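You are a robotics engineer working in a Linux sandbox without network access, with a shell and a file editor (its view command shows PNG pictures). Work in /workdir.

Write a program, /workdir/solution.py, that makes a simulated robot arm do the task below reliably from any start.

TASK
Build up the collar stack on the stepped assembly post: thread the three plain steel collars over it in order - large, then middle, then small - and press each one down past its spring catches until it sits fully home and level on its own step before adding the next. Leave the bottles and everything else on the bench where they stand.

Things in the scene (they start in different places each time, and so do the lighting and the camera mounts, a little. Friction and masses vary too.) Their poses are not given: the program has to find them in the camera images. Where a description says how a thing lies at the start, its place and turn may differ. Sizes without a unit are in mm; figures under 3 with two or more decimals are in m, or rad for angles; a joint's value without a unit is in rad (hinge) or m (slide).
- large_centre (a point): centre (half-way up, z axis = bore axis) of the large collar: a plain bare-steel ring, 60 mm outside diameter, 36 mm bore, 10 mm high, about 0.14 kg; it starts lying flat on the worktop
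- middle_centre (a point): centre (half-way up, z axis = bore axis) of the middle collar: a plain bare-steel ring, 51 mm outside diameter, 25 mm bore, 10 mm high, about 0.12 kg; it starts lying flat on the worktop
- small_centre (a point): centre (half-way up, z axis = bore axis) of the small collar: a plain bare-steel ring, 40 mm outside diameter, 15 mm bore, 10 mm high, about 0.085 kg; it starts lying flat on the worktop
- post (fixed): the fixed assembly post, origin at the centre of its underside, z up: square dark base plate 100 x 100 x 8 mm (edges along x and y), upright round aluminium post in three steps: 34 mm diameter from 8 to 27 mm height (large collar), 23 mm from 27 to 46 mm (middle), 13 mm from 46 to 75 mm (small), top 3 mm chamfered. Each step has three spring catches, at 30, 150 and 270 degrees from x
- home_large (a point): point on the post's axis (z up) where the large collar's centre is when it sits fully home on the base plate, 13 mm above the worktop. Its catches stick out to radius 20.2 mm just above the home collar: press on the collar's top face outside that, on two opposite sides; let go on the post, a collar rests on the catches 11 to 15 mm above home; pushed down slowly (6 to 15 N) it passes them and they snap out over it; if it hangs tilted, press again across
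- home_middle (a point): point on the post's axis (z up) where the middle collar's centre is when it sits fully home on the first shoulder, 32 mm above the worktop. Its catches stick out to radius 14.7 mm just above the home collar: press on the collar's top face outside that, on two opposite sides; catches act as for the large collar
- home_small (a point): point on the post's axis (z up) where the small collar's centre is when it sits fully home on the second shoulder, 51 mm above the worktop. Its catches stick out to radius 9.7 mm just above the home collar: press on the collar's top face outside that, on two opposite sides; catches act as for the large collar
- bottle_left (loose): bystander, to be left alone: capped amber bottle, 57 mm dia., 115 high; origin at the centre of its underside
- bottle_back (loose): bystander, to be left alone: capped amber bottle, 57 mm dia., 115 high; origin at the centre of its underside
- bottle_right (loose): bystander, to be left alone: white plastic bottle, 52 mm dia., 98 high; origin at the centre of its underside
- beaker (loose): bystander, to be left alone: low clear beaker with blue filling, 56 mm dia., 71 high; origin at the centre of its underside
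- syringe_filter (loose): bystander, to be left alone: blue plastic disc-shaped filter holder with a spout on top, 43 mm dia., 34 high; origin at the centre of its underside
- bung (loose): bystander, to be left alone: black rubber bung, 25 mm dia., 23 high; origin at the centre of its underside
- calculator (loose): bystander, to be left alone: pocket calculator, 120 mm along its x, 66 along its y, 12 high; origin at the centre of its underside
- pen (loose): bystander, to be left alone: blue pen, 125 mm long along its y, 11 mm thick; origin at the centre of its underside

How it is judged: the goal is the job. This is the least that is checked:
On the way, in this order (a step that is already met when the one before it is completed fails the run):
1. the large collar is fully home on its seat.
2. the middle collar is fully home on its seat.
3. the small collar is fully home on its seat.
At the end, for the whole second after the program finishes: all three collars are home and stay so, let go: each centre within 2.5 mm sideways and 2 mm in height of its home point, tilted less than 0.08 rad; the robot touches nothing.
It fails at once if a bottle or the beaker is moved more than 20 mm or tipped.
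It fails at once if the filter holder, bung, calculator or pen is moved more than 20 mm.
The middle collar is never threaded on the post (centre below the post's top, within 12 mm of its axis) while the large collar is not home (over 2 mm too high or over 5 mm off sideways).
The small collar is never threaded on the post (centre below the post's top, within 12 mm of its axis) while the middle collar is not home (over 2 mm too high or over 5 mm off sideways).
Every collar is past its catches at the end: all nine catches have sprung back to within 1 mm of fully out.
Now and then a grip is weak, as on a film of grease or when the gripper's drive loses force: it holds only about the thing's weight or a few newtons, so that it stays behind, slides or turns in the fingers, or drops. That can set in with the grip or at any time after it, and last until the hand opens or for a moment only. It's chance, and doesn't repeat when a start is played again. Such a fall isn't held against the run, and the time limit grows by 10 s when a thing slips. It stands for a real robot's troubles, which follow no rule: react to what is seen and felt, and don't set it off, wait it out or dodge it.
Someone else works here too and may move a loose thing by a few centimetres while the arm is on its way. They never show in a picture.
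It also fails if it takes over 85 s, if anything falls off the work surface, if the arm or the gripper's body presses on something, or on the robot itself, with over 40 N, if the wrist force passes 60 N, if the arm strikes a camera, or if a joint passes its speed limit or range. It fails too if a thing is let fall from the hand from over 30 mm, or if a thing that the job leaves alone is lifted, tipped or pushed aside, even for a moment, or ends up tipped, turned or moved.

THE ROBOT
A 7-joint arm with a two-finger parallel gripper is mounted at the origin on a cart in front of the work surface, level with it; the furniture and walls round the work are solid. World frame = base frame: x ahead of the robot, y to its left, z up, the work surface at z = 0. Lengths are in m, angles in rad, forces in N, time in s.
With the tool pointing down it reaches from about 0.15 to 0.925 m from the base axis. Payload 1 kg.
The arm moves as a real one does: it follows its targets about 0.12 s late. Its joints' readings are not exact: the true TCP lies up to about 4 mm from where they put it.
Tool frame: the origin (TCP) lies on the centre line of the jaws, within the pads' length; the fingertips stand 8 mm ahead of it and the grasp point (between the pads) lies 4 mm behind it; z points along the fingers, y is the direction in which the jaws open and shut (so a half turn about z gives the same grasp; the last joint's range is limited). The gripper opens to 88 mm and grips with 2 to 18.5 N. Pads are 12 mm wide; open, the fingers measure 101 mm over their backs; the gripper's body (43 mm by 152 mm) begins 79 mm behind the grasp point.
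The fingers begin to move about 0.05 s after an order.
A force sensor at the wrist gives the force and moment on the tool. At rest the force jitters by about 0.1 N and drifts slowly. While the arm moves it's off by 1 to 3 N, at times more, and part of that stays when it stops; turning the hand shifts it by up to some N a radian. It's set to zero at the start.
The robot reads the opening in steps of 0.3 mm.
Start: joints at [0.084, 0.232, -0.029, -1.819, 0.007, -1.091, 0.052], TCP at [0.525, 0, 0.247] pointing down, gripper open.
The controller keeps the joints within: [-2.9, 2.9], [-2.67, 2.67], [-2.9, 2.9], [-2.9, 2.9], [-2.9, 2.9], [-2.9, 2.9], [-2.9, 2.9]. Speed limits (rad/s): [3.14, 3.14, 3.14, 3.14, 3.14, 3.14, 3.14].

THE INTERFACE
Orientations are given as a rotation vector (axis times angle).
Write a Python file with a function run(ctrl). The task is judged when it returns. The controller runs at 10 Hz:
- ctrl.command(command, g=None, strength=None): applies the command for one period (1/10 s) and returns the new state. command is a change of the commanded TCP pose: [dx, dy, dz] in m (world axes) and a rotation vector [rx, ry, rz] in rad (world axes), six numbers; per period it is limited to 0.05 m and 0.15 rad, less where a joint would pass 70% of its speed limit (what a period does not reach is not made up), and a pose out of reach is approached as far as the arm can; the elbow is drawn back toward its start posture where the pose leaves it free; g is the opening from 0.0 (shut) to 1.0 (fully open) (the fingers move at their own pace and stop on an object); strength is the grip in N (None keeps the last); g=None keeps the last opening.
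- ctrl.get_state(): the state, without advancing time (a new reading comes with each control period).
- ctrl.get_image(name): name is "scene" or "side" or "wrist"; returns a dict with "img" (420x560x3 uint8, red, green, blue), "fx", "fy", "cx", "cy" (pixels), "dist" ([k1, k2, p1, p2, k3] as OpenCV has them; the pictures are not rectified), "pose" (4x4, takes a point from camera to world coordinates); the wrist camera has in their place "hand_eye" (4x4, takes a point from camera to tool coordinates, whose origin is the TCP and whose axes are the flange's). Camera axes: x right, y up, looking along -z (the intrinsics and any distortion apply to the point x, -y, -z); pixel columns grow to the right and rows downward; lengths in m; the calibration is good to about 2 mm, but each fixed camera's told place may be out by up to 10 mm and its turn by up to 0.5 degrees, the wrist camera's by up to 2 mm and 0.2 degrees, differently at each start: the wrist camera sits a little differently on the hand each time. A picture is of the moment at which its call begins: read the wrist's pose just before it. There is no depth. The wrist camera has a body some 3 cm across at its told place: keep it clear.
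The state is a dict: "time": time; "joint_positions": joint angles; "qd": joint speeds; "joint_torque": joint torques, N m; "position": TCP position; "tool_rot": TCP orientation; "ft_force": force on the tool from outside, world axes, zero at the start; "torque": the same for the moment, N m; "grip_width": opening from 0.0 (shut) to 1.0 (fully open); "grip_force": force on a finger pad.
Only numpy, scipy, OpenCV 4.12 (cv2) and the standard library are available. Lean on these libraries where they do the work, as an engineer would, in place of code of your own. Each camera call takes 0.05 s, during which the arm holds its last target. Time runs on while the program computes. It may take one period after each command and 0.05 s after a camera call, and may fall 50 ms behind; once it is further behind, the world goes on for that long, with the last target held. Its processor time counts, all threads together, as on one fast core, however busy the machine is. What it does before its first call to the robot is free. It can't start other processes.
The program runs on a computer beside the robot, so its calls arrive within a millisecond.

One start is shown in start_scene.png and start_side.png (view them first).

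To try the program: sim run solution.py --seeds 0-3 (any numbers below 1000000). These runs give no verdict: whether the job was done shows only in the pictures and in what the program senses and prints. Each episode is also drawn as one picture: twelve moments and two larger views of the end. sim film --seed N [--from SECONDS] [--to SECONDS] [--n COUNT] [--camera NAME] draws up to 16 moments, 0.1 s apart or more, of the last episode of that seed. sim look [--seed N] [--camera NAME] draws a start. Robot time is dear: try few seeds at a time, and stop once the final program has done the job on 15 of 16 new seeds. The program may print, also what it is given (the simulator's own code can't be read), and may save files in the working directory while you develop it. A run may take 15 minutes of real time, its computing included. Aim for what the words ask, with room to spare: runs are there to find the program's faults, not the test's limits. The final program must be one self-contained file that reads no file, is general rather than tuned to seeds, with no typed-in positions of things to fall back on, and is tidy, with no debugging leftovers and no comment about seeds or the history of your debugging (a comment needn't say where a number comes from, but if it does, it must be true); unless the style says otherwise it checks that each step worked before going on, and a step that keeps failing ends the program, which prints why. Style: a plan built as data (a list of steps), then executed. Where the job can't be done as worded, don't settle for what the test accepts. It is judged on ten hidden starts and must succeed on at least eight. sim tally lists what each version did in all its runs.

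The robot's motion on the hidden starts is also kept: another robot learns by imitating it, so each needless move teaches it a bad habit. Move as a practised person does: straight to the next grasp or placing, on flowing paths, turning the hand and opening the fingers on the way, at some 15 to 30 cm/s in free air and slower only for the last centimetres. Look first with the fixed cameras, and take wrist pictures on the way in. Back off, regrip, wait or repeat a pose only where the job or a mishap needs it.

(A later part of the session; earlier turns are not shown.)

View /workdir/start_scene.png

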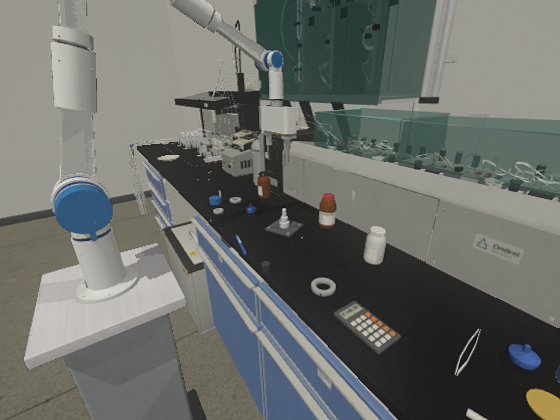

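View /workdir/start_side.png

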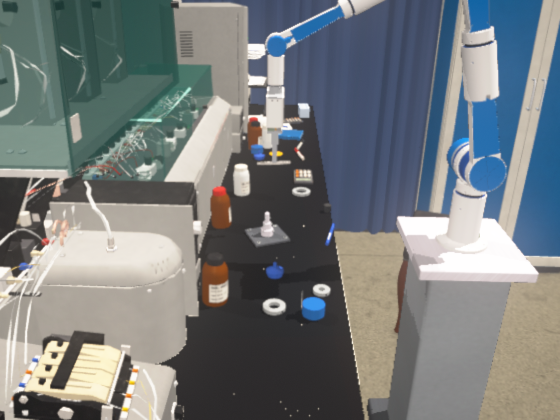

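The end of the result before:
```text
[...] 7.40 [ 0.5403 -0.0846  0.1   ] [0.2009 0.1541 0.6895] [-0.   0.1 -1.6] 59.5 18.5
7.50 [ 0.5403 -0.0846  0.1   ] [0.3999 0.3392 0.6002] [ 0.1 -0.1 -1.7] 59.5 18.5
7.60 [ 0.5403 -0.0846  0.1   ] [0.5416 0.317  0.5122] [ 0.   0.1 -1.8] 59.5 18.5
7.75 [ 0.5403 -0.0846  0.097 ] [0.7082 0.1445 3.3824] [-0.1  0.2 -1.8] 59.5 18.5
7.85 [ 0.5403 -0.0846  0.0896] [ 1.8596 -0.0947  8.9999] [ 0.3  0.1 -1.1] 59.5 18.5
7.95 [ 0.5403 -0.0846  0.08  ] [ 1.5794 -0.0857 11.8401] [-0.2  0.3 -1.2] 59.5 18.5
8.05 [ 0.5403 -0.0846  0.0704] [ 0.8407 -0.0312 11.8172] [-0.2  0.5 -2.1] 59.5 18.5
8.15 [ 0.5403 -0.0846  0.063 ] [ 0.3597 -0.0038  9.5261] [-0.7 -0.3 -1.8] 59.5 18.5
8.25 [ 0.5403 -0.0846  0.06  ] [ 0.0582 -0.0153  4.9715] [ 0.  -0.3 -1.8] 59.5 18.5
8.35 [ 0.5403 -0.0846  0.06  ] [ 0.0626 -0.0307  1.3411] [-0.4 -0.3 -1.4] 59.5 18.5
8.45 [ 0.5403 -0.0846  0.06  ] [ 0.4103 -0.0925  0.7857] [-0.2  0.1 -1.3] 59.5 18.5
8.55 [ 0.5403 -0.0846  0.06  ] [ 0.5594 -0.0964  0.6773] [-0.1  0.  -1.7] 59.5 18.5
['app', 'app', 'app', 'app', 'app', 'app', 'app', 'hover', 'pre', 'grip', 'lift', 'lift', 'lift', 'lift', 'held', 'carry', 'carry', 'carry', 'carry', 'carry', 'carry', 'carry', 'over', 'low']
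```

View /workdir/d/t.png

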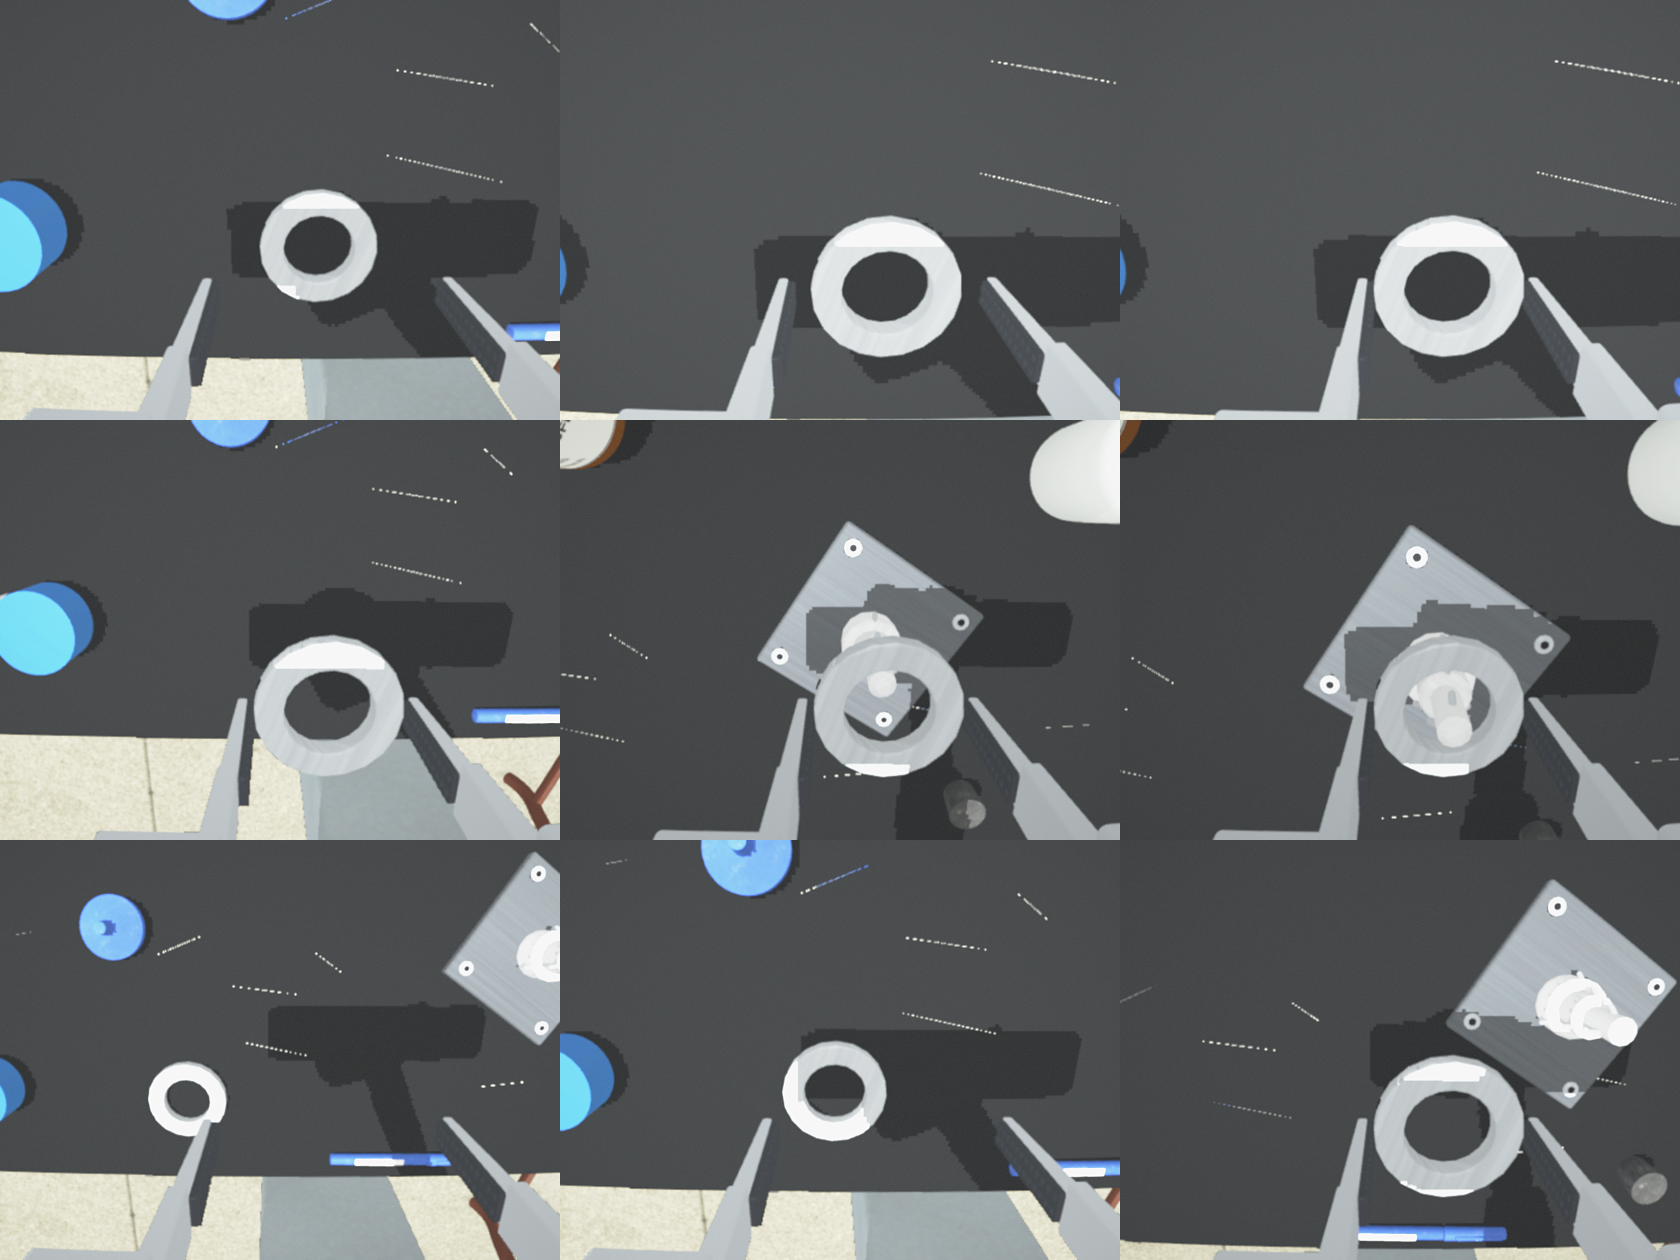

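```bash
cd /workdir; cat > p1.py <<'E'
"""Thread three steel collars over a stepped post and press each one home."""
import itertools
from dataclasses import dataclass

import cv2
import numpy as np
from scipy.optimize import least_squares
from scipy.spatial.transform import Rotation

cv2.setNumThreads(1)

# ---------------------------------------------------------------- the parts

MM = 0.001
UP = np.array([0.0, 0.0, 1.0])


@dataclass(frozen=True)
class Collar:
    name: str
    outer: float    # outside radius
    bore: float     # bore radius
    seat: float     # height of the face it sits on when home
    entry: float    # height at which its own step of the post begins
    catch: float    # radius to which its catches stick out


LARGE = Collar("large", 30 * MM, 18 * MM, 8 * MM, 27 * MM, 20.2 * MM)
MIDDLE = Collar("middle", 25.5 * MM, 12.5 * MM, 27 * MM, 46 * MM, 14.7 * MM)
SMALL = Collar("small", 20 * MM, 7.5 * MM, 46 * MM, 75 * MM, 9.7 * MM)
COLLARS = (LARGE, MIDDLE, SMALL)
HALF = 5 * MM               # half a collar's height
POST_TOP = 75 * MM
SCREW_PITCH = 78 * MM       # the four screw heads on the post's base plate
SCREW_TOP = 11 * MM
BENCH = ((0.33, 0.74), (-0.60, 0.60))   # the part of the worktop that is searched


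class Failure(Exception):
    """A step did not work; the text says why."""


# ---------------------------------------------------------------- pictures

class View:
    """One picture with its calibration."""

    def __init__(self, shot, state=None):
        self.rgb = shot["img"]
        r, g, b = cv2.split(self.rgb)
        self.grey = cv2.min(cv2.min(r, g), b).astype(np.float32)   # coloured things go dark
        self.focal = np.array([shot["fx"], shot["fy"]])
        self.middle = np.array([shot["cx"], shot["cy"]])
        self.dist = np.asarray(shot["dist"], float)
        if state is None:
            pose = shot["pose"]
        else:
            self.tool = np.eye(4)
            self.tool[:3, :3] = Rotation.from_rotvec(state["tool_rot"]).as_matrix()
            self.tool[:3, 3] = state["position"]
            pose = self.tool @ shot["hand_eye"]
        self.eye = pose[:3, 3]
        self.axes = pose[:3, :3] * [1, -1, -1]

    def project(self, points):
        q = (points - self.eye) @ self.axes
        x, y = q[..., 0] / q[..., 2], q[..., 1] / q[..., 2]
        k1, k2, p1, p2, k3 = self.dist
        r2 = np.minimum(x * x + y * y, 2.0)
        k = 1 + r2 * (k1 + r2 * (k2 + r2 * k3))
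        u = x * k + 2 * p1 * x * y + p2 * (r2 + 2 * x * x)
        v = y * k + 2 * p2 * x * y + p1 * (r2 + 2 * y * y)
        return np.stack([u, v], -1) * self.focal + self.middle

    def inside(self, uv, margin=0):
        h, w = self.grey.shape
        return np.all((uv >= margin) & (uv <= np.array([w, h]) - 1 - margin), axis=-1)

    def sample(self, uv, image=None):
        image = self.grey if image is None else image
        return cv2.remap(image, uv.astype(np.float32), None, cv2.INTER_LINEAR,
                         borderMode=cv2.BORDER_REPLICATE)

    def plan_view(self, grid, z, image=None):
        """The picture as it falls on the level plane at height z."""
        return self.sample(self.project(grid.points(z)), image)


class Grid:
    """A raster on the bench: rows along x, columns along y."""

    def __init__(self, xs, ys, step):
        self.step = step
        self.x = np.arange(xs[0], xs[1] + step / 2, step)
        self.y = np.arange(ys[0], ys[1] + step / 2, step)

    @classmethod
    def around(cls, centre, reach, step):
        reach = round(reach / step) * step
        return cls(centre[0] + np.array([-reach, reach]), centre[1] + np.array([-reach, reach]), step)

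    def points(self, z):
        return np.stack(np.broadcast_arrays(self.x[:, None], self.y[None], z), -1)

    def place(self, index):
        return np.array([self.x[0], self.y[0]]) + np.asarray(index) * self.step


def correlate(image, template):
    """Normalised correlation, the same size as the image."""
    n = template.shape[0] // 2
    padded = cv2.copyMakeBorder(image, n, n, n, n, cv2.BORDER_REPLICATE)
    return cv2.matchTemplate(padded, template, cv2.TM_CCOEFF_NORMED)


def peaks(score, floor, spacing, count):
    """The best local maxima as (sub-cell index, score)."""
    top = (score == cv2.dilate(score, np.ones((spacing, spacing), np.uint8))) & (score > floor)
    top[[0, -1]] = top[:, [0, -1]] = False
    found = []
    for i, j in sorted(np.argwhere(top), key=lambda ij: -score[tuple(ij)])[:count]:
        shift = [vertex(*score[i - 1:i + 2, j]), vertex(*score[i, j - 1:j + 2])]
        found.append((np.array([i, j]) + shift, float(score[i, j])))
    return found


def vertex(before, at, after):
    return 0.5 * (before - after) / np.minimum(before - 2 * at + after, -1e-6)


# ---------------------------------------------------------------- finding the post

@dataclass
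class Post:
    origin: np.ndarray
    yaw: float

    def screws(self):
        angle = self.yaw + np.pi / 4 + np.arange(4) * np.pi / 2
        reach = SCREW_PITCH / np.sqrt(2)
        return self.origin + np.c_[reach * np.cos(angle), reach * np.sin(angle), np.full(4, SCREW_TOP)]


def screw_heads(view, grid, z, count):
    """Bright discs with a dark socket in the middle."""
    radius = np.linalg.norm(Grid.around((0, 0), 6.5 * MM, grid.step).points(0), axis=-1)
    head = np.select([radius < 1.6 * MM, radius < 5.3 * MM], [0.0, 1.0], 0.5).astype(np.float32)
    score = correlate(view.plan_view(grid, z), cv2.GaussianBlur(head, (0, 0), 1))
    return [(np.r_[grid.place(ij), z], s) for ij, s in peaks(score, 0.5, 9, count)]


def find_post(view):
    """The post is in the middle of four screw heads that form a square of the right size."""
    heads = screw_heads(view, Grid(BENCH[0], (-0.2, 0.2), 0.7 * MM), SCREW_TOP, 12)
    places = np.array([p for p, _ in heads])
    best, best_score = None, 0
    for a, b in itertools.combinations(places, 2):
        if abs(np.linalg.norm(a - b) - SCREW_PITCH * np.sqrt(2)) < 3 * MM:
            post = Post((a + b) / 2 - SCREW_TOP * UP, np.arctan2(b[1] - a[1], b[0] - a[0]) - np.pi / 4)
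            hits = np.linalg.norm(post.screws()[:, None] - places, axis=-1).min(0) < 2.5 * MM
            score = sum(s for (_, s), hit in zip(heads, hits) if hit)
            if hits.sum() >= 3 and score > best_score:
                best, best_score = post, score
    return best


def refit_post(view, post):
    """The post's pose from the screw heads in sight, or None if they are too few."""
    index, pixels = [], []
    for i, screw in enumerate(post.screws()):
        if view.inside(view.project(screw), 12):
            for place, score in screw_heads(view, Grid.around(screw, 11 * MM, 0.4 * MM), screw[2], 1):
                if score > 0.7 and np.linalg.norm(place - screw) < 4.5 * MM:
                    index.append(i)
                    pixels.append(view.project(place))
    if len(index) < 2:
        return None

    def misfit(p):
        seen = view.project(Post(p[:3], p[3]).screws()[index]) - pixels
        return np.r_[seen.ravel(), 0.15 * (p[2] - post.origin[2]) / MM]

    fit = least_squares(misfit, np.r_[post.origin, post.yaw], method="lm")
    return Post(fit.x[:3], fit.x[3]) if np.abs(fit.fun).max() < 0.8 else None


# ---------------------------------------------------------------- finding collars

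def collar_template(view, collar, place, step):
    """How a collar lying at this place looks in the plan view through its top face."""
    points = Grid.around((0, 0), collar.outer + 14 * MM, step).points(0)[..., :2]
    lean = (view.eye[:2] - place[:2]) / view.eye[2]
    look = np.zeros(points.shape[:2], np.float32)
    for depth, shade in ((2 * HALF, 0.75), (HALF, 0.75), (0, 1.0)):
        r = np.linalg.norm(points - lean * depth, axis=-1)
        cover = np.clip(np.minimum(r - collar.bore, collar.outer - r) / step + 0.5, 0, 1)
        look = np.maximum(look, (shade * cover).astype(np.float32))
    pixel = np.linalg.norm(view.eye[:2] - place[:2]) / view.focal[0]
    return cv2.GaussianBlur(look, (0, 0), max(0.7, pixel / step))


def survey_collars(views, collars, taken):
    """Rough places of the collars on the bench from the fixed cameras, away from the places taken."""
    grid = Grid(*BENCH, 2.5 * MM)
    plans = [np.sqrt(v.plan_view(grid, 2 * HALF)) for v in views]
    middle = np.array([np.mean(BENCH[0]), 0.0])
    spots = []
    for view, plan in zip(views, plans):
        contrast = cv2.GaussianBlur(plan, (0, 0), 6) - cv2.GaussianBlur(plan, (0, 0), 14)
        for ij, _ in peaks(contrast, 0.3, 11, 30):
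            spots.append(grid.place(ij))
    options = {c: [] for c in collars}
    for spot in spots:
        if any(np.linalg.norm(spot - t[:2]) < r for t, r in taken):
            continue
        near = Grid.around(spot, 70 * MM, 2.5 * MM)
        local = [np.sqrt(v.plan_view(near, 2 * HALF)) for v in views]
        for c in collars:
            scores, places = [], []
            for view, plan in zip(views, local):
                template = collar_template(view, c, spot, near.step)
                cut = (len(plan) - len(template)) // 2 - 9
                match = cv2.matchTemplate(plan[cut:len(plan) - cut, cut:len(plan) - cut], template, cv2.TM_CCOEFF_NORMED)
                _, score, _, (j, i) = cv2.minMaxLoc(match)
                scores.append(score)
                places.append(spot + (np.array([i, j]) - 9) * near.step)
            options[c].append((np.mean(scores), np.average(places, 0, np.maximum(scores, 0.1) ** 8), scores))
    return options


@dataclass
class Sighting:
    centre: np.ndarray
    tilt: np.ndarray    # rotation about world x and y
    support: float      # share of the outline that was found


def outline(view, collar, centre, tilt):
    """Points on the collar's silhouette in its own frame, and their outward normals."""
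    angle = np.arange(48) * np.pi / 24
    radial = np.c_[np.cos(angle), np.sin(angle), np.zeros(48)]
    eye = Rotation.from_rotvec([*tilt, 0]).inv().apply(view.eye - centre)
    normals = np.r_[radial, -radial]
    points = np.r_[radial * collar.outer, radial * collar.bore]
    wall_in_sight = np.sum(normals * (eye - points), axis=1) > 0
    points[:, 2] = np.where(wall_in_sight, -HALF, HALF)
    ray = eye - points
    other_face = points - ray * (2 * points[:, 2] / ray[:, 2])[:, None]
    clear = np.linalg.norm(other_face[:, :2], axis=1) < collar.bore
    clear[:48] = True
    return points[clear], normals[clear]


def fit_collar(view, collar, centre, tilt=(0, 0), searches=(7, 3), height_slack=3 * MM, tilt_slack=0.003):
    """Fit the collar's silhouette to the bright-to-dark edges near a first guess."""
    guess = np.r_[centre, tilt, 0.0]        # the last entry is the glare that widens bright things
    slack = np.array([1, 1, height_slack, tilt_slack, tilt_slack, 0.5])
    p = guess
    for search in searches:
        points, normals = outline(view, collar, p[:3], p[3:5])

        def pixels(q, out=0.0):
            return view.project(q[:3] + (points + out * normals) @ cv2.Rodrigues(np.r_[q[3:5], 0])[0].T)

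        start = pixels(p)
        along = np.cross(normals, UP) * 0.1 * MM @ cv2.Rodrigues(np.r_[p[3:5], 0])[0].T
        along = view.project(p[:3] + points @ cv2.Rodrigues(np.r_[p[3:5], 0])[0].T + along) - start
        across = along[:, ::-1] * [1, -1] / np.linalg.norm(along, axis=1)[:, None]
        across *= np.sign(np.sum(across * (pixels(p, 0.1 * MM) - start), axis=1))[:, None]
        steps = np.arange(-search - 1.5, search + 1.6, 0.5)
        profile = view.sample(start[:, None] + steps[:, None] * across[:, None])
        fall = profile[:, :-4] - profile[:, 4:]
        ratio = fall / (profile[:, :-4] + profile[:, 4:] + 1)
        rows = np.arange(len(points))
        k = np.clip((fall * np.abs(ratio)).argmax(1), 1, fall.shape[1] - 2)
        for _ in range(2):
            k = np.clip(k - 1 + np.argmax([fall[rows, k + d] for d in (-1, 0, 1)], 0), 1, fall.shape[1] - 2)
        offset = steps[k + 2] + 0.5 * np.clip(vertex(*(fall[rows, k + d] for d in (-1, 0, 1))), -1, 1)
        good = (ratio[rows, k] > 0.1) & view.inside(start, search + 2)
        if good.sum() < 16:
            return Sighting(p[:3], p[3:5], 0.0)

        def misfit(q):
            gap = np.sum((pixels(q) - start) * across, axis=1) + q[5] - offset
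            return np.r_[gap[good], 0.5 * (q - guess) / slack]

        fit = least_squares(misfit, p, loss="cauchy", f_scale=0.15 * search, max_nfev=12, xtol=1e-4,
                            x_scale=[MM, MM, MM, 0.02, 0.02, 1])
        p = fit.x
    return Sighting(p[:3], p[3:5], np.sum(np.abs(fit.fun[:-6]) < 0.8) / len(points))


def spot_collar(view, collar, near, reach):
    """The collar lying on the bench within reach of a place, in a wrist picture, or None."""
    grid = Grid.around(near, reach + collar.outer, 1.5 * MM)
    plan = np.sqrt(view.plan_view(grid, 2 * HALF))
    score = correlate(plan, collar_template(view, collar, near, grid.step))
    for ij, _ in peaks(score, 0.45, 9, 2):
        seen = fit_collar(view, collar, np.r_[grid.place(ij), HALF])
        if seen.support > 0.6 and abs(seen.centre[2] - HALF) < 12 * MM:
            return seen
    return None
E
cat > t2.py <<'E'
from p1 import *
import pickle,glob,time
np.set_printoptions(precision=2,suppress=True,linewidth=200)
L,S=pickle.load(open('d/e0.pkl','rb'))
o=pickle.load(open(sorted(glob.glob('d/p_*.pkl'))[0],'rb'))
t=time.process_time();post=find_post(View(o['wrist'],o['state']));print(post,time.process_time()-t)
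held=None
for tag,s,im in L:
    t=time.process_time();v=View(im,s)
    if tag in('app','hover','pre','grip'):
        r=spot_collar(v,LARGE,np.array([.44,.16]),.06)
        if r: held=np.linalg.inv(v.tool)@np.r_[r.centre,1]
    else:
        r=fit_collar(v,LARGE,(v.tool@held)[:3],tilt_slack=.1)
    t1=time.process_time()
    q=refit_post(v,post)
    print(tag,r and (r.centre*1e3,(np.linalg.inv(v.tool)@np.r_[r.centre,1])[:3]*1e3,r.tilt*57,round(r.support,2)),q and q.origin*1e3,'%.0f %.0f'%((t1-t)*1e3,(time.process_time()-t1)*1e3))
for f in sorted(glob.glob('d/p_*.pkl')):
    o=pickle.load(open(f,'rb'));t=time.process_time()
    post=find_post(View(o['wrist'],o['state']))
    op=survey_collars([View(o['scene']),View(o['side'])],COLLARS,[(post.origin,.07)])
    print(f,post.origin*1e3,time.process_time()-t,len(op[LARGE]))
    for c in COLLARS:
        l=sorted(op[c],key=lambda a:-a[0]);u=[]
        for a in l:
            if all(np.linalg.norm(a[1]-b[1])>.03 for b in u):u.append(a)
        print('  ',c.name,*['%s %s|'%((a[1]*1e3).round(),np.array(a[2])) for a in u[:4]])
E
python3 t2.py
```

```text
Post(origin=array([ 0.54, -0.08,  0.  ]), yaw=np.float64(-2.1554807935700087)) 0.4158189699999997
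app (array([426.48, 174.19,   5.7 ]), array([ -98.21, -171.93,  237.5 ]), array([ 0.01, -0.01]), np.float64(1.0)) [540.42 -84.32  -0.09] 53 19
app (array([426.1 , 174.04,   5.15]), array([ -89.14, -154.46,  220.12]), array([ 0.02, -0.02]), np.float64(0.99)) [540.09 -84.52  -0.31] 37 17
app (array([425.85, 173.61,   5.08]), array([ -73.42, -124.16,  189.49]), array([ 0.  , -0.02]), np.float64(1.0)) [539.7  -84.82  -0.44] 42 17
app (array([425.59, 172.95,   5.04]), array([-53.56, -87.54, 151.44]), array([ 0.  , -0.01]), np.float64(0.92)) [539.15 -85.28  -0.85] 47 16
app (array([425.48, 172.22,   5.38]), array([-33.06, -50.57, 112.58]), array([ 0.04, -0.01]), np.float64(0.93)) None 50 1
app (array([425.48, 171.76,   5.62]), array([-15.75, -19.73,  79.86]), array([0.02, 0.06]), np.float64(0.99)) None 55 1
app (array([424.92, 171.42,   4.56]), array([-5.19, -0.14, 60.79]), array([0.04, 0.05]), np.float64(0.98)) None 49 1
hover (array([424.89, 171.35,   4.49]), array([-2.65,  2.78, 56.16]), array([0.04, 0.03]), np.float64(0.99)) None 53 1
pre (array([424.99, 171.  ,   4.58]), array([-0.78,  0.76,  7.76]), array([0.05, 0.02]), np.float64(0.88)) None 62 1
grip (array([425.06, 169.97,   4.52]), array([-0.54,  1.73,  7.64]), array([0.04, 0.04]), np.float64(0.9)) None 60 1
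lift (array([423.87, 169.26,   6.89]), array([-0.68,  1.79,  7.95]), array([0.03, 0.59]), np.float64(0.91)) None 57 1
lift (array([424.63, 169.66,  30.51]), array([-0.66,  1.79,  7.94]), array([0.09, 0.41]), np.float64(0.91)) None 52 1
lift (array([424.57, 169.85,  62.08]), array([-0.87,  1.81,  8.27]), array([-0.  ,  0.98]), np.float64(0.82)) None 65 1
lift (array([424.93, 170.02,  86.54]), array([-0.84,  1.79,  8.19]), array([-0.08,  1.05]), np.float64(0.76)) None 46 1
held (array([425.01, 169.93,  92.5 ]), array([-0.7 ,  1.76,  7.96]), array([-0.1 ,  0.71]), np.float64(0.72)) None 54 0
carry (array([426.65, 166.75,  92.81]), array([-0.81,  1.8 ,  8.11]), array([0.01, 1.37]), np.float64(0.77)) None 55 1
carry (array([438.22, 141.61,  93.14]), array([-0.83,  1.83,  8.2 ]), array([0.04, 0.96]), np.float64(0.79)) None 53 1
carry (array([457.96,  98.49,  93.57]), array([-0.54,  1.75,  7.74]), array([0.11, 0.07]), np.float64(0.9)) None 57 4
carry (array([481.51,  45.76,  93.46]), array([-0.6 ,  1.77,  7.85]), array([0.11, 0.23]), np.float64(0.91)) [539.88 -85.67  -0.58] 55 18
carry (array([505.11,  -7.73,  93.15]), array([-0.76,  1.81,  8.14]), array([0.13, 0.73]), np.float64(0.91)) [540.67 -85.48  -0.14] 61 16
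carry (array([524.85, -54.02,  93.17]), array([-0.77,  1.8 ,  8.16]), array([0.16, 0.74]), np.float64(0.87)) [541.36 -85.61  -0.2 ] 58 17
carry (array([537.02, -81.49,  93.12]), array([-0.64,  1.81,  7.86]), array([0.5 , 0.37]), np.float64(0.75)) [541.64 -85.48  -0.06] 59 21
over (array([540.26, -85.95,  92.65]), array([-0.58,  1.67,  7.86]), array([-0.04,  0.61]), np.float64(0.72)) [541.69 -85.48  -0.06] 51 21
low (array([540.54, -86.35,  53.4 ]), array([-0.32,  1.65,  7.28]), array([ 0.38, -0.23]), np.float64(0.61)) [541.72 -85.76  -0.19] 62 14
d/p_1799217650741.pkl [540.55 -84.3    0.  ] 1.0677078380000005 33
   large [431. 191.] [0.97 0.97]| [508. 425.] [0.81 0.74]| [ 436. -402.] [0.63 0.82]| [ 644. -216.] [0.6  0.67]|
   middle [502. 417.] [0.81 0.99]| [429. 191.] [0.8  0.85]| [ 433. -405.] [0.66 0.91]| [ 491. -270.] [0.76 0.77]|
   small [ 492. -274.] [0.98 0.91]| [567. 239.] [0.93 0.88]| [507. 419.] [0.72 0.79]| [ 430. -416.] [0.56 0.88]|
d/p_1799217651611.pkl [568.44  55.64   0.  ] 1.0182746389999995 33
   large [461. 362.] [0.93 0.99]| [ 489. -228.] [0.78 0.86]| [ 435. -467.] [0.5 0.8]| [ 446. -410.] [0.63 0.62]|
   middle [ 489. -228.] [0.98 0.98]| [465. 367.] [0.9  0.78]| [479. 125.] [0.83 0.79]| [569. 233.] [0.83 0.69]|
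   small [479. 126.] [0.95 0.95]| [568. 232.] [0.92 0.82]| [ 488. -232.] [0.77 0.87]| [ 431. -474.] [0.55 0.89]|
d/p_1799217797725.pkl [581.88 -75.35   0.  ] 1.1234988990000003 31
   large [ 452. -311.] [0.97 0.95]| [496. 312.] [0.86 0.8 ]| [ 631. -331.] [0.54 0.71]| [ 417. -464.] [0.5  0.66]|
   middle [497. 312.] [0.97 0.98]| [400. 144.] [0.83 0.81]| [ 453. -312.] [0.77 0.79]| [546. 229.] [0.73 0.66]|
   small [400. 144.] [0.97 0.97]| [547. 232.] [0.9  0.82]| [495. 315.] [0.88 0.76]| [ 414. -494.] [0.47 0.87]|
d/p_1799217797760.pkl [494.69 -57.69   0.  ] 1.4194586180000002 39
   large [417. 172.] [0.98 0.98]| [ 446. -245.] [0.76 0.74]| [ 449. -412.] [0.64 0.78]| [ 627. -292.] [0.54 0.68]|
   middle [ 446. -247.] [0.94 0.86]| [419. 174.] [0.83 0.85]| [538. 440.] [0.9  0.74]| [ 450. -422.] [0.64 0.89]|
   small [542. 440.] [0.97 0.99]| [554. 233.] [0.92 0.91]| [ 453. -234.] [0.72 0.84]| [ 451. -430.] [0.55 0.89]|
d/p_1799217798203.pkl [563.83  -0.54   0.  ] 1.2083237340000004 36
   large [434. 205.] [0.96 0.97]| [517. 290.] [0.85 0.76]| [ 476. -504.] [0.5  0.78]| [ 467. -456.] [0.59 0.64]|
   middle [519. 293.] [0.96 0.97]| [434. 205.] [0.82 0.8 ]| [ 449. -250.] [0.72 0.86]| [ 476. -509.] [0.53 0.85]|
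   small [ 448. -253.] [0.97 0.97]| [519. 293.] [0.88 0.79]| [573. 183.] [0.83 0.81]| [ 476. -514.] [0.53 0.84]|
d/p_1799217798702.pkl [506.4   47.02   0.  ] 1.2134365500000008 34
   large [558. 411.] [0.96 0.98]| [ 496. -313.] [0.74 0.85]| [ 463. -465.] [0.49 0.79]| [ 617. -280.] [0.55 0.69]|
   middle [ 496. -316.] [0.97 0.97]| [557. 412.] [0.83 0.79]| [437. 217.] [0.85 0.75]| [540. 248.] [0.75 0.66]|
   small [440. 219.] [0.97 0.98]| [540. 250.] [0.91 0.81]| [ 498. -315.] [0.75 0.88]| [ 463. -477.] [0.54 0.84]|
d/p_1799217809316.pkl [542.41 -39.44   0.  ] 1.2068267400000003 33
   large [451. 213.] [0.98 0.99]| [ 473. -233.] [0.79 0.87]| [ 460. -499.] [0.49 0.8 ]| [ 459. -443.] [0.59 0.63]|
   middle [ 475. -232.] [0.98 0.98]| [557. 437.] [0.9  0.75]| [452. 215.] [0.82 0.81]| [ 457. -505.] [0.55 0.89]|
   small [555. 432.] [0.98 0.99]| [ 472. -239.] [0.73 0.87]| [597. 264.] [0.78 0.76]| [ 456. -508.] [0.53 0.88]|
d/p_1799217821146.pkl [548.21  49.26   0.  ] 1.1904997479999988 34
   large [ 525. -285.] [0.95 0.96]| [402. 237.] [0.84 0.77]| [ 441. -493.] [0.5  0.77]| [ 639. -242.] [0.56 0.67]|
   middle [402. 237.] [0.96 0.97]| [ 526. -286.] [0.77 0.82]| [511. 349.] [0.86 0.74]| [ 441. -498.] [0.53 0.84]|
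   small [512. 351.] [0.96 0.97]| [402. 238.] [0.85 0.79]| [585. 210.] [0.84 0.78]| [ 441. -503.] [0.54 0.83]|
d/p_1799217824474.pkl [473.04  -0.71   0.  ] 1.201936001 33
   large [414. 112.] [0.97 0.98]| [ 467. -332.] [0.74 0.89]| [ 610. -284.] [0.53 0.64]| [ 451. -458.] [0.57 0.6 ]|
   middle [ 470. -325.] [0.94 0.98]| [532. 302.] [0.88 0.8 ]| [415. 112.] [0.83 0.79]| [567. 188.] [0.68 0.69]|
   small [532. 302.] [0.97 0.98]| [574. 216.] [0.91 0.7 ]| [ 467. -336.] [0.71 0.86]| [564. 185.] [0.71 0.85]|
d/p_1799217825876.pkl [574.68  -2.98   0.  ] 1.2738232259999993 35
   large [539. 337.] [0.97 0.97]| [437. 252.] [0.88 0.71]| [ 453. -450.] [0.58 0.78]| [ 628. -210.] [0.56 0.68]|
   middle [439. 255.] [0.98 0.95]| [539. 339.] [0.85 0.83]| [ 453. -457.] [0.61 0.84]| [ 428. -201.] [0.76 0.64]|
   small [ 427. -201.] [0.98 0.75]| [440. 255.] [0.85 0.84]| [ 437. -170.] [0.5  0.97]| [ 454. -461.] [0.56 0.82]|
d/p_1799217829505.pkl [519.63 -86.67   0.  ] 1.1999173690000013 29
   large [482. 178.] [0.95 0.94]| [ 547. -251.] [0.8  0.86]| [ 442. -492.] [0.54 0.81]| [ 633. -295.] [0.57 0.68]|
   middle [ 550. -255.] [0.99 0.97]| [482. 181.] [0.81 0.83]| [523. 349.] [0.9  0.73]| [ 440. -497.] [0.56 0.91]|
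   small [520. 346.] [0.99 0.98]| [542. 263.] [0.89 0.85]| [ 547. -253.] [0.75 0.88]| [ 440. -502.] [0.53 0.9 ]|
d/p_1799217839714.pkl [537.11 -85.87   0.  ] 1.2399364720000001 35
   large [ 472. -376.] [0.98 0.96]| [477. 327.] [0.76 0.79]| [ 466. -546.] [0.48 0.79]| [434. 207.] [0.59 0.6 ]|
   middle [480. 329.] [0.87 0.98]| [435. 206.] [0.82 0.83]| [ 480. -380.] [0.76 0.88]| [ 464. -551.] [0.52 0.9 ]|
   small [436. 207.] [0.92 0.93]| [583. 175.] [0.83 0.89]| [471. 327.] [0.85 0.77]| [ 464. -556.] [0.49 0.9 ]|
d/p_1799217840049.pkl [588.23  -2.96   0.  ] 1.2835374669999986 35
   large [578. 401.] [0.96 0.98]| [ 488. -296.] [0.73 0.88]| [ 439. -498.] [0.5  0.81]| [ 439. -440.] [0.61 0.63]|
   middle [ 485. -294.] [0.98 0.97]| [578. 400.] [0.86 0.76]| [487. 122.] [0.8 0.8]| [ 437. -500.] [0.55 0.88]|
   small [488. 121.] [0.96 0.97]| [589. 238.] [0.87 0.83]| [ 487. -298.] [0.76 0.85]| [676.  91.] [0.61 0.84]|
d/p_1799217844553.pkl [502.17 -29.91   0.  ] 1.2117636109999985 36
   large [581. 336.] [0.97 0.98]| [453. 201.] [0.88 0.8 ]| [ 410. -522.] [0.5  0.79]| [ 413. -460.] [0.6  0.63]|
   middle [453. 199.] [0.98 0.98]| [ 457. -325.] [0.74 0.9 ]| [583. 339.] [0.86 0.77]| [ 409. -528.] [0.55 0.89]|
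   small [ 458. -322.] [0.98 0.96]| [565. 209.] [0.9  0.76]| [455. 201.] [0.85 0.81]| [ 408. -532.] [0.53 0.88]|
d/p_1799217850824.pkl [549.08 -70.44   0.  ] 1.0736231069999995 29
   large [ 468. -215.] [0.99 0.98]| [413. 241.] [0.87 0.79]| [ 429. -453.] [0.48 0.78]| [ 411. -395.] [0.57 0.6 ]|
   middle [415. 237.] [0.98 0.99]| [544. 374.] [0.9  0.76]| [ 471. -221.] [0.75 0.86]| [ 429. -458.] [0.53 0.84]|
   small [547. 365.] [0.98 0.99]| [414. 241.] [0.86 0.82]| [ 429. -463.] [0.54 0.83]| [526. 155.] [0.41 0.86]|
d/p_1799217860235.pkl [500.3  -10.34   0.  ] 1.2509800019999986 36
   large [471. 273.] [0.98 0.98]| [534. 384.] [0.91 0.76]| [ 469. -519.] [0.51 0.82]| [ 477. -485.] [0.62 0.63]|
   middle [531. 388.] [0.97 0.98]| [472. 275.] [0.85 0.79]| [ 457. -251.] [0.76 0.88]| [ 466. -522.] [0.55 0.9 ]|
   small [ 457. -256.] [0.98 0.98]| [557. 213.] [0.9  0.83]| [535. 390.] [0.87 0.77]| [ 465. -527.] [0.54 0.88]|
```

```bash
cd /workdir; python3 - <<'E'
s=open('p1.py').read()
a=s.index('def fit_collar');b=s.index('def spot_collar')
s=s[:a]+'''def find_edges(view, start, across, search):
    """Offsets in pixels along each normal to the clearest bright-to-dark edge, and which are usable."""
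    steps = np.arange(-search - 1.5, search + 1.6, 0.5)
    profile = view.sample(start[:, None] + steps[:, None] * across[:, None])
    fall = profile[:, :-4] - profile[:, 4:]
    contrast = fall / (profile[:, :-4] + profile[:, 4:] + 1)
    rows, last = np.arange(len(start)), fall.shape[1] - 2
    k = np.clip((fall * np.abs(contrast)).argmax(1), 1, last)
    k = np.clip(k - 1 + np.argmax([fall[rows, k + d] for d in (-1, 0, 1)], 0), 1, last)
    offset = steps[k + 2] + 0.5 * np.clip(vertex(*(fall[rows, k + d] for d in (-1, 0, 1))), -1, 1)
    return offset, (contrast[rows, k] > 0.1) & view.inside(start, search + 2)


def fit_collar(view, collar, centre, tilt=(0, 0), searches=(7, 3), height_slack=3 * MM, tilt_slack=0.003):
    """Fit the collar's silhouette to the edges near a first guess."""
    unit = np.array([MM, MM, MM, 0.01, 0.01, 1])        # centre, tilt, and glare that widens bright things
    prior = 0.5 * np.diag(unit / [1, 1, height_slack, tilt_slack, tilt_slack, 0.5])
    guess = p = np.r_[centre, tilt, 0.0]
    for search in searches:
        points, normals = outline(view, collar, p[:3], p[3:5])

        def pixels(q, shift=0.0):
            return view.project(q[:3] + (points + shift) @ tilted(q[3:5]).T)

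        start = pixels(p)
        along = pixels(p, 0.1 * MM * normals[:, [1, 0, 2]] * [-1, 1, 0]) - start
        across = along[:, ::-1] * [-1, 1] / np.linalg.norm(along, axis=1)[:, None]
        offset, good = find_edges(view, start, across, search)
        if good.sum() < 16:
            return Sighting(p[:3], p[3:5], 0.0)
        slopes = [np.sum((pixels(p + d) - start) * across, axis=1) for d in np.diag(unit)[:5]]
        matrix = np.r_[np.c_[np.transpose(slopes), np.ones(len(start))][good], prior]
        wanted = np.r_[offset[good] - p[5], prior @ ((guess - p) / unit)]
        fit = least_squares(lambda d: matrix @ d - wanted, np.zeros(6), lambda d: matrix.copy(),
                            loss=edge_loss, f_scale=0.15 * search, ftol=1e-3, max_nfev=10)
        p = p + fit.x * unit
    return Sighting(p[:3], p[3:5], np.sum(np.abs(fit.fun[:-6]) < 0.8) / len(points))


def edge_loss(z):
    """Cauchy loss on the edges; the six priors that follow them stay quadratic."""
    rho = np.array([np.log1p(z), 1 / (1 + z), np.zeros_like(z)])
    rho[0, -6:], rho[1, -6:] = z[-6:], 1
    return rho


'''+s[b:]
s=s.replace('eye = Rotation.from_rotvec([*tilt, 0]).inv().apply(view.eye - centre)','eye = (view.eye - centre) @ tilted(tilt)')
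s=s.replace('def outline(','''def tilted(tilt):
    return cv2.Rodrigues(np.array([tilt[0], tilt[1], 0.0]))[0]


def outline(''')
open('p1.py','w').write(s)
E
python3 t2.py | head -26
(cat p1.py; cat <<'E'
import pickle,time
np.set_printoptions(precision=2,suppress=True,linewidth=200)
def run(ctrl):
    L=[];S=[ctrl.get_state()];cmd=np.array(S[0]['position']);tagn=['']
    def step(p,g=None,st=None):
        nonlocal cmd
        S.append(ctrl.command(list(p-cmd)+[0,0,0],g,st));cmd=np.array(p);S[-1]['cmd']=cmd;S[-1]['tag']=tagn[0];return S[-1]
    def snap(tag):
        s=ctrl.get_state();im=ctrl.get_image('wrist');L.append((tag,s,im));return View(im,s)
    def go(p,n,g=None):
        a=cmd.copy()
        for i in range(1,n+1):
            u=i/n;step(a+(np.array(p)-a)*u*u*(3-2*u),g)
    def wait(n,g=None,st=None):
        for i in range(n):step(cmd,g,st)
    post=find_post(snap('start'))
    for C,c in ((LARGE,(.425,.171)),(MIDDLE,(.502,.40)),(SMALL,(.492,-.28))):
        tagn[0]=''
        go([*c,.10],14,(2*C.outer+.016)/.088);wait(2)
        r=spot_collar(snap('hover'),C,np.array(c),.05);go([*r.centre[:2],.03],7);wait(2)
        r=spot_collar(snap('hover'),C,np.array(c),.05)
        go(r.centre+[0,0,.0065-.0007],4);wait(2);wait(3,0.,18.5);v=snap('grip');r=fit_collar(v,C,r.centre)
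        held=np.linalg.inv(v.tool)@np.r_[r.centre,1];print(C.name,'held',held[:3]*1e3,r.support)
        go([*cmd[:2],.10],7);go([*post.origin[:2],.10],14);wait(2)
        def align(tag):
            nonlocal post
            v=snap(tag);post=refit_post(v,post) or post;e=post.origin-(v.tool@held)[:3];print(tag,'err',e*1e3,post.origin*1e3);return e
        e=align('over');go(cmd+[e[0],e[1],e[2]+C.entry+.008],7);wait(3)
        e=align('low');go(cmd+[e[0],e[1],0],2);wait(2);e=align('low')
        tagn[0]='in'
        for i in range(9):step(cmd+[0,0,-.001])
        wait(3);e=align('in');c0=cmd.copy()
        for ax in (0,1):
            tagn[0]='lat%d'%ax
            for o in list(np.arange(0,2.1,.4))+list(np.arange(1.6,-2.1,-.4))+[-1,0]:step(c0+np.eye(3)[ax]*o*1e-3)
        wait(2);f0=S[-1]['ft_force'][2];tagn[0]='push'
        for i in range(40):
            s=step(cmd+[0,0,-.001]);from_=Rotation.from_rotvec(s['tool_rot']).apply(held[:3])+s['position']
            s['h']=from_[2]-HALF-post.origin[2]-C.seat
            if s['ft_force'][2]-f0>24 or s['h']<-.002:break
        wait(2);align('seated');tagn[0]=''
        step(cmd+[0,0,.002],(2*C.outer+.016)/.088);wait(2);snap('open');go([*cmd[:2],.10],7);snap('up')
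    pickle.dump((L,S),open('/workdir/d/e1.pkl','wb'))
E
) > e1.py; sim run e1.py --seeds 0
python3 - <<'E'
import pickle,numpy as np,cv2
np.set_printoptions(precision=2,suppress=True,linewidth=200)
L,S=pickle.load(open('/workdir/d/e1.pkl','rb'))
for s in S[1:]:
  if s['tag']:print(s['tag'],'%.2f'%s['time'],s['position']*1e3,(s['position']-s['cmd'])*1e3,s['ft_force'].round(1),'%.1f %.1f %.1f'%(s['grip_width']*88,s['grip_force'],s.get('h',0)*1e3))
ims=[l[2]['img'][...,::-1] for l in L if l[0] in('in','seated','up')]
cv2.imwrite('/workdir/d/t.png',np.vstack([np.hstack(ims[k:k+3]) for k in (0,3,6)]))
E
```

View /workdir/d/t.png

```text
Post(origin=array([ 0.54, -0.08,  0.  ]), yaw=np.float64(-2.1554807935700087)) 0.3520908180000002
app (array([426.46, 174.2 ,   5.66]), array([ -98.23, -171.95,  237.53]), array([ 0.01, -0.01]), np.float64(1.0)) [540.42 -84.32  -0.09] 23 19
app (array([426.1 , 174.04,   5.15]), array([ -89.14, -154.46,  220.12]), array([ 0.02, -0.02]), np.float64(0.99)) [540.09 -84.52  -0.31] 21 17
app (array([425.85, 173.61,   5.08]), array([ -73.41, -124.16,  189.48]), array([ 0.  , -0.02]), np.float64(1.0)) [539.7  -84.82  -0.44] 20 16
app (array([425.57, 172.96,   5.  ]), array([-53.57, -87.55, 151.48]), array([ 0.  , -0.01]), np.float64(0.92)) [539.15 -85.28  -0.85] 21 15
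app (array([425.48, 172.22,   5.4 ]), array([-33.05, -50.57, 112.57]), array([ 0.04, -0.01]), np.float64(0.93)) None 19 1
app (array([425.47, 171.76,   5.6 ]), array([-15.75, -19.74,  79.88]), array([0.02, 0.06]), np.float64(0.99)) None 21 1
app (array([424.92, 171.42,   4.56]), array([-5.19, -0.14, 60.78]), array([0.04, 0.06]), np.float64(0.98)) None 20 1
hover (array([424.87, 171.35,   4.48]), array([-2.66,  2.78, 56.18]), array([0.04, 0.04]), np.float64(0.98)) None 19 1
pre (array([424.98, 171.  ,   4.55]), array([-0.8 ,  0.76,  7.79]), array([0.04, 0.03]), np.float64(0.89)) None 20 1
grip (array([425.05, 169.96,   4.48]), array([-0.55,  1.74,  7.67]), array([0.04, 0.05]), np.float64(0.9)) None 22 0
lift (array([423.8 , 169.24,   6.76]), array([-0.75,  1.81,  8.09]), array([0.  , 0.73]), np.float64(0.92)) None 17 1
lift (array([424.59, 169.65,  30.44]), array([-0.69,  1.8 ,  8.01]), array([0.06, 0.51]), np.float64(0.91)) None 16 1
lift (array([424.54, 169.84,  62.03]), array([-0.9 ,  1.82,  8.32]), array([-0.02,  1.14]), np.float64(0.79)) None 16 1
lift (array([424.9 , 170.01,  86.5 ]), array([-0.87,  1.8 ,  8.23]), array([-0.07,  1.31]), np.float64(0.76)) None 15 1
held (array([424.99, 169.92,  92.46]), array([-0.73,  1.77,  8.01]), array([-0.12,  0.9 ]), np.float64(0.72)) None 14 1
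carry (array([426.64, 166.75,  92.79]), array([-0.81,  1.8 ,  8.12]), array([-0.02,  1.47]), np.float64(0.77)) None 14 1
carry (array([438.2, 141.6,  93.1]), array([-0.85,  1.83,  8.25]), array([0.01, 1.11]), np.float64(0.79)) None 15 1
carry (array([457.91,  98.47,  93.46]), array([-0.6 ,  1.77,  7.85]), array([0.1 , 0.21]), np.float64(0.91)) None 17 3
carry (array([481.44,  45.74,  93.33]), array([-0.66,  1.79,  7.98]), array([0.09, 0.37]), np.float64(0.92)) [539.88 -85.67  -0.58] 15 17
carry (array([505.1 ,  -7.74,  93.11]), array([-0.78,  1.82,  8.18]), array([0.1 , 0.78]), np.float64(0.91)) [540.67 -85.48  -0.14] 17 17
carry (array([524.79, -54.04,  93.04]), array([-0.83,  1.82,  8.29]), array([0.14, 0.88]), np.float64(0.86)) [541.36 -85.61  -0.2 ] 15 15
carry (array([537.01, -81.5 ,  93.09]), array([-0.65,  1.82,  7.89]), array([0.51, 0.41]), np.float64(0.75)) [541.64 -85.48  -0.06] 14 18
over (array([540.26, -85.96,  92.6 ]), array([-0.58,  1.68,  7.91]), array([-0.04,  0.74]), np.float64(0.72)) [541.69 -85.48  -0.06] 18 16
low (array([540.45, -86.38,  53.17]), array([-0.41,  1.69,  7.51]), array([ 0.18, -0.11]), np.float64(0.61)) [541.72 -85.76  -0.19] 16 16
d/p_1799217650741.pkl [540.55 -84.3    0.  ] 1.3151622509999998 33
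seed 0: stopped at 6.51 s: the force at the wrist passed 60 N (6.51 s, 0.11 s of it while the program computed)
  peaks (forces smoothed over 0.04 s; joint_speed as a share of its limit): {'wrist_N': 62.12, 'joint_speed': 0.2}
  printed:
    large held [-0.26  1.73  6.55] 0.9239130434782609
    over err [  1.44   0.57 -94.3 ] [541.69 -85.48  -0.03]
seed 0 drawn, picture: /workdir/pics/film_18_0.png
1 run
Exception ignored on flushing sys.stdout:
BrokenPipeError: [Errno 32] Broken pipe
Traceback (most recent call last):
  File "<stdin>", line 3, in <module>
FileNotFoundError: [Errno 2] No such file or directory: '/workdir/d/e1.pkl'
```

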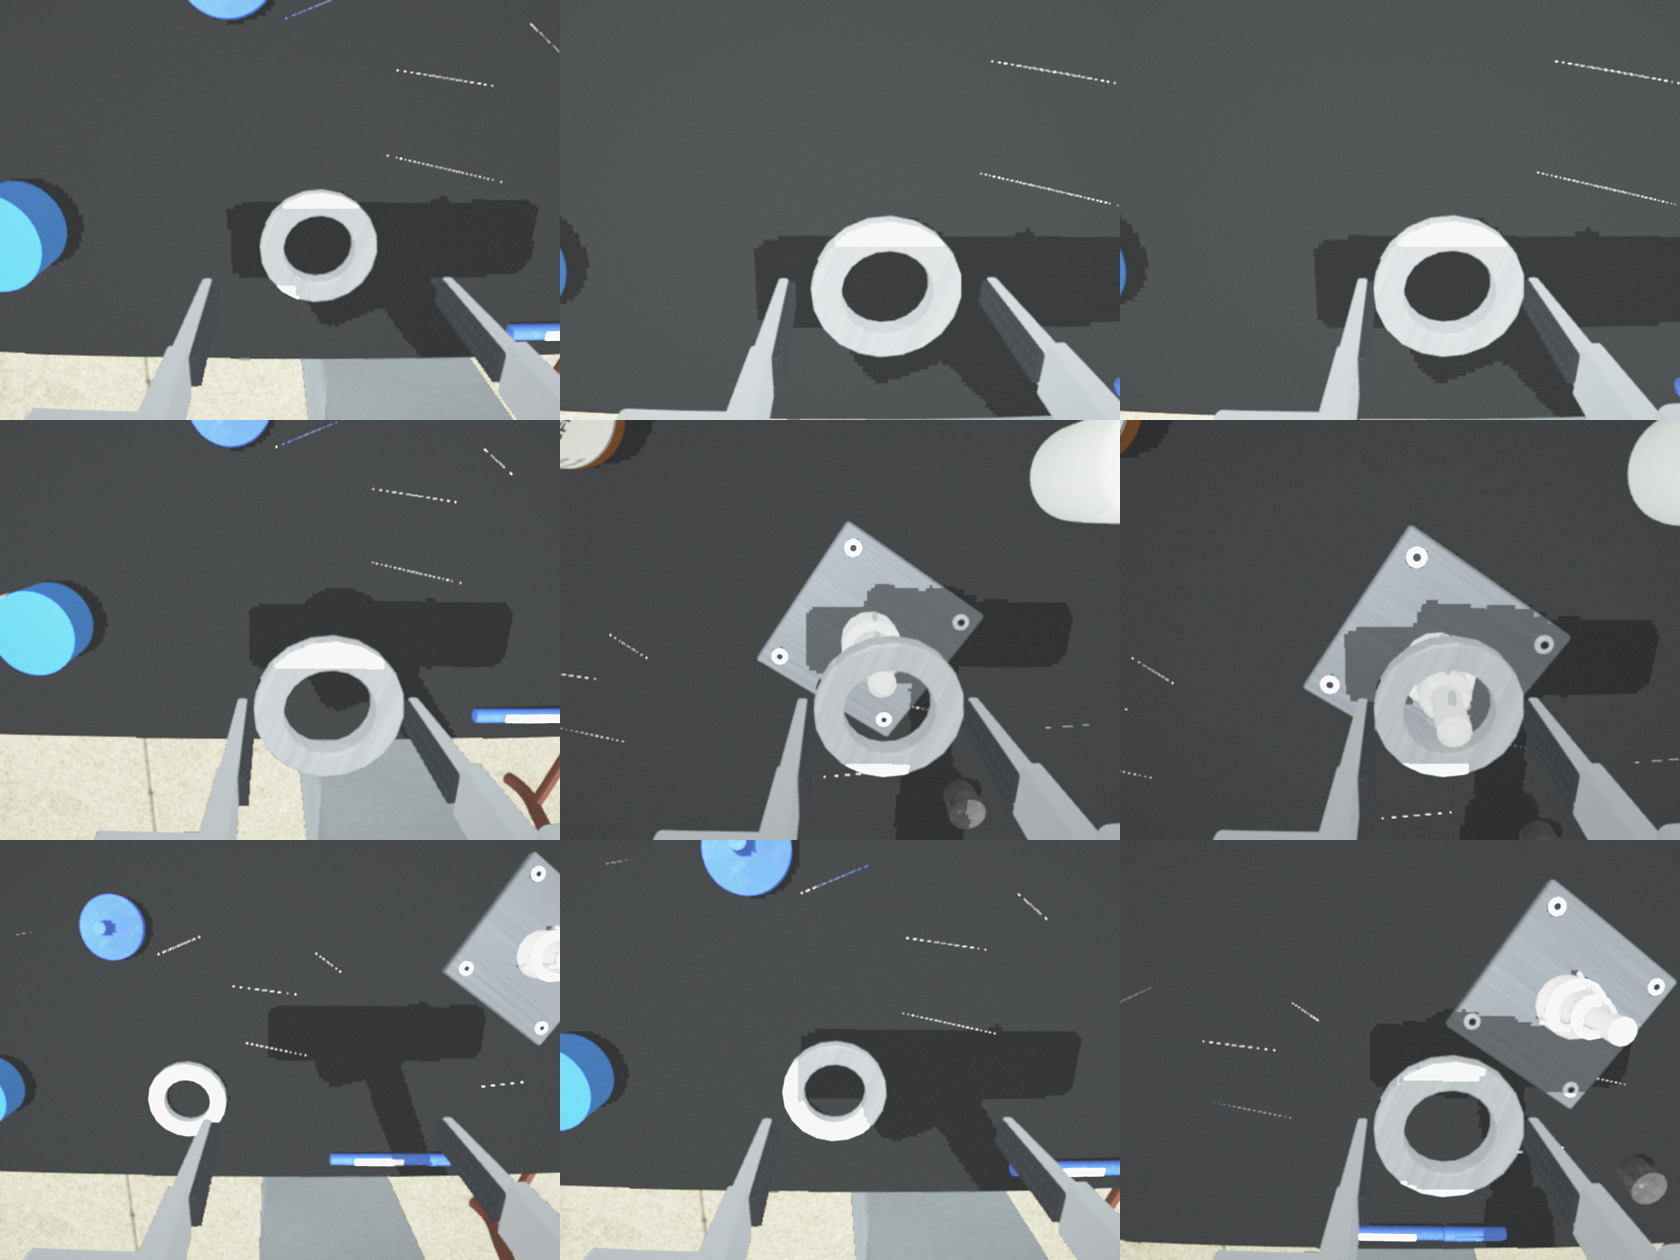

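```bash
cd /workdir; sim film --seed 0 --from 5.4 --to 6.6 --n 12 --camera wrist
```

View /workdir/pics/film_18_0.png

```text
picture: /workdir/pics/part_0_0.png
```

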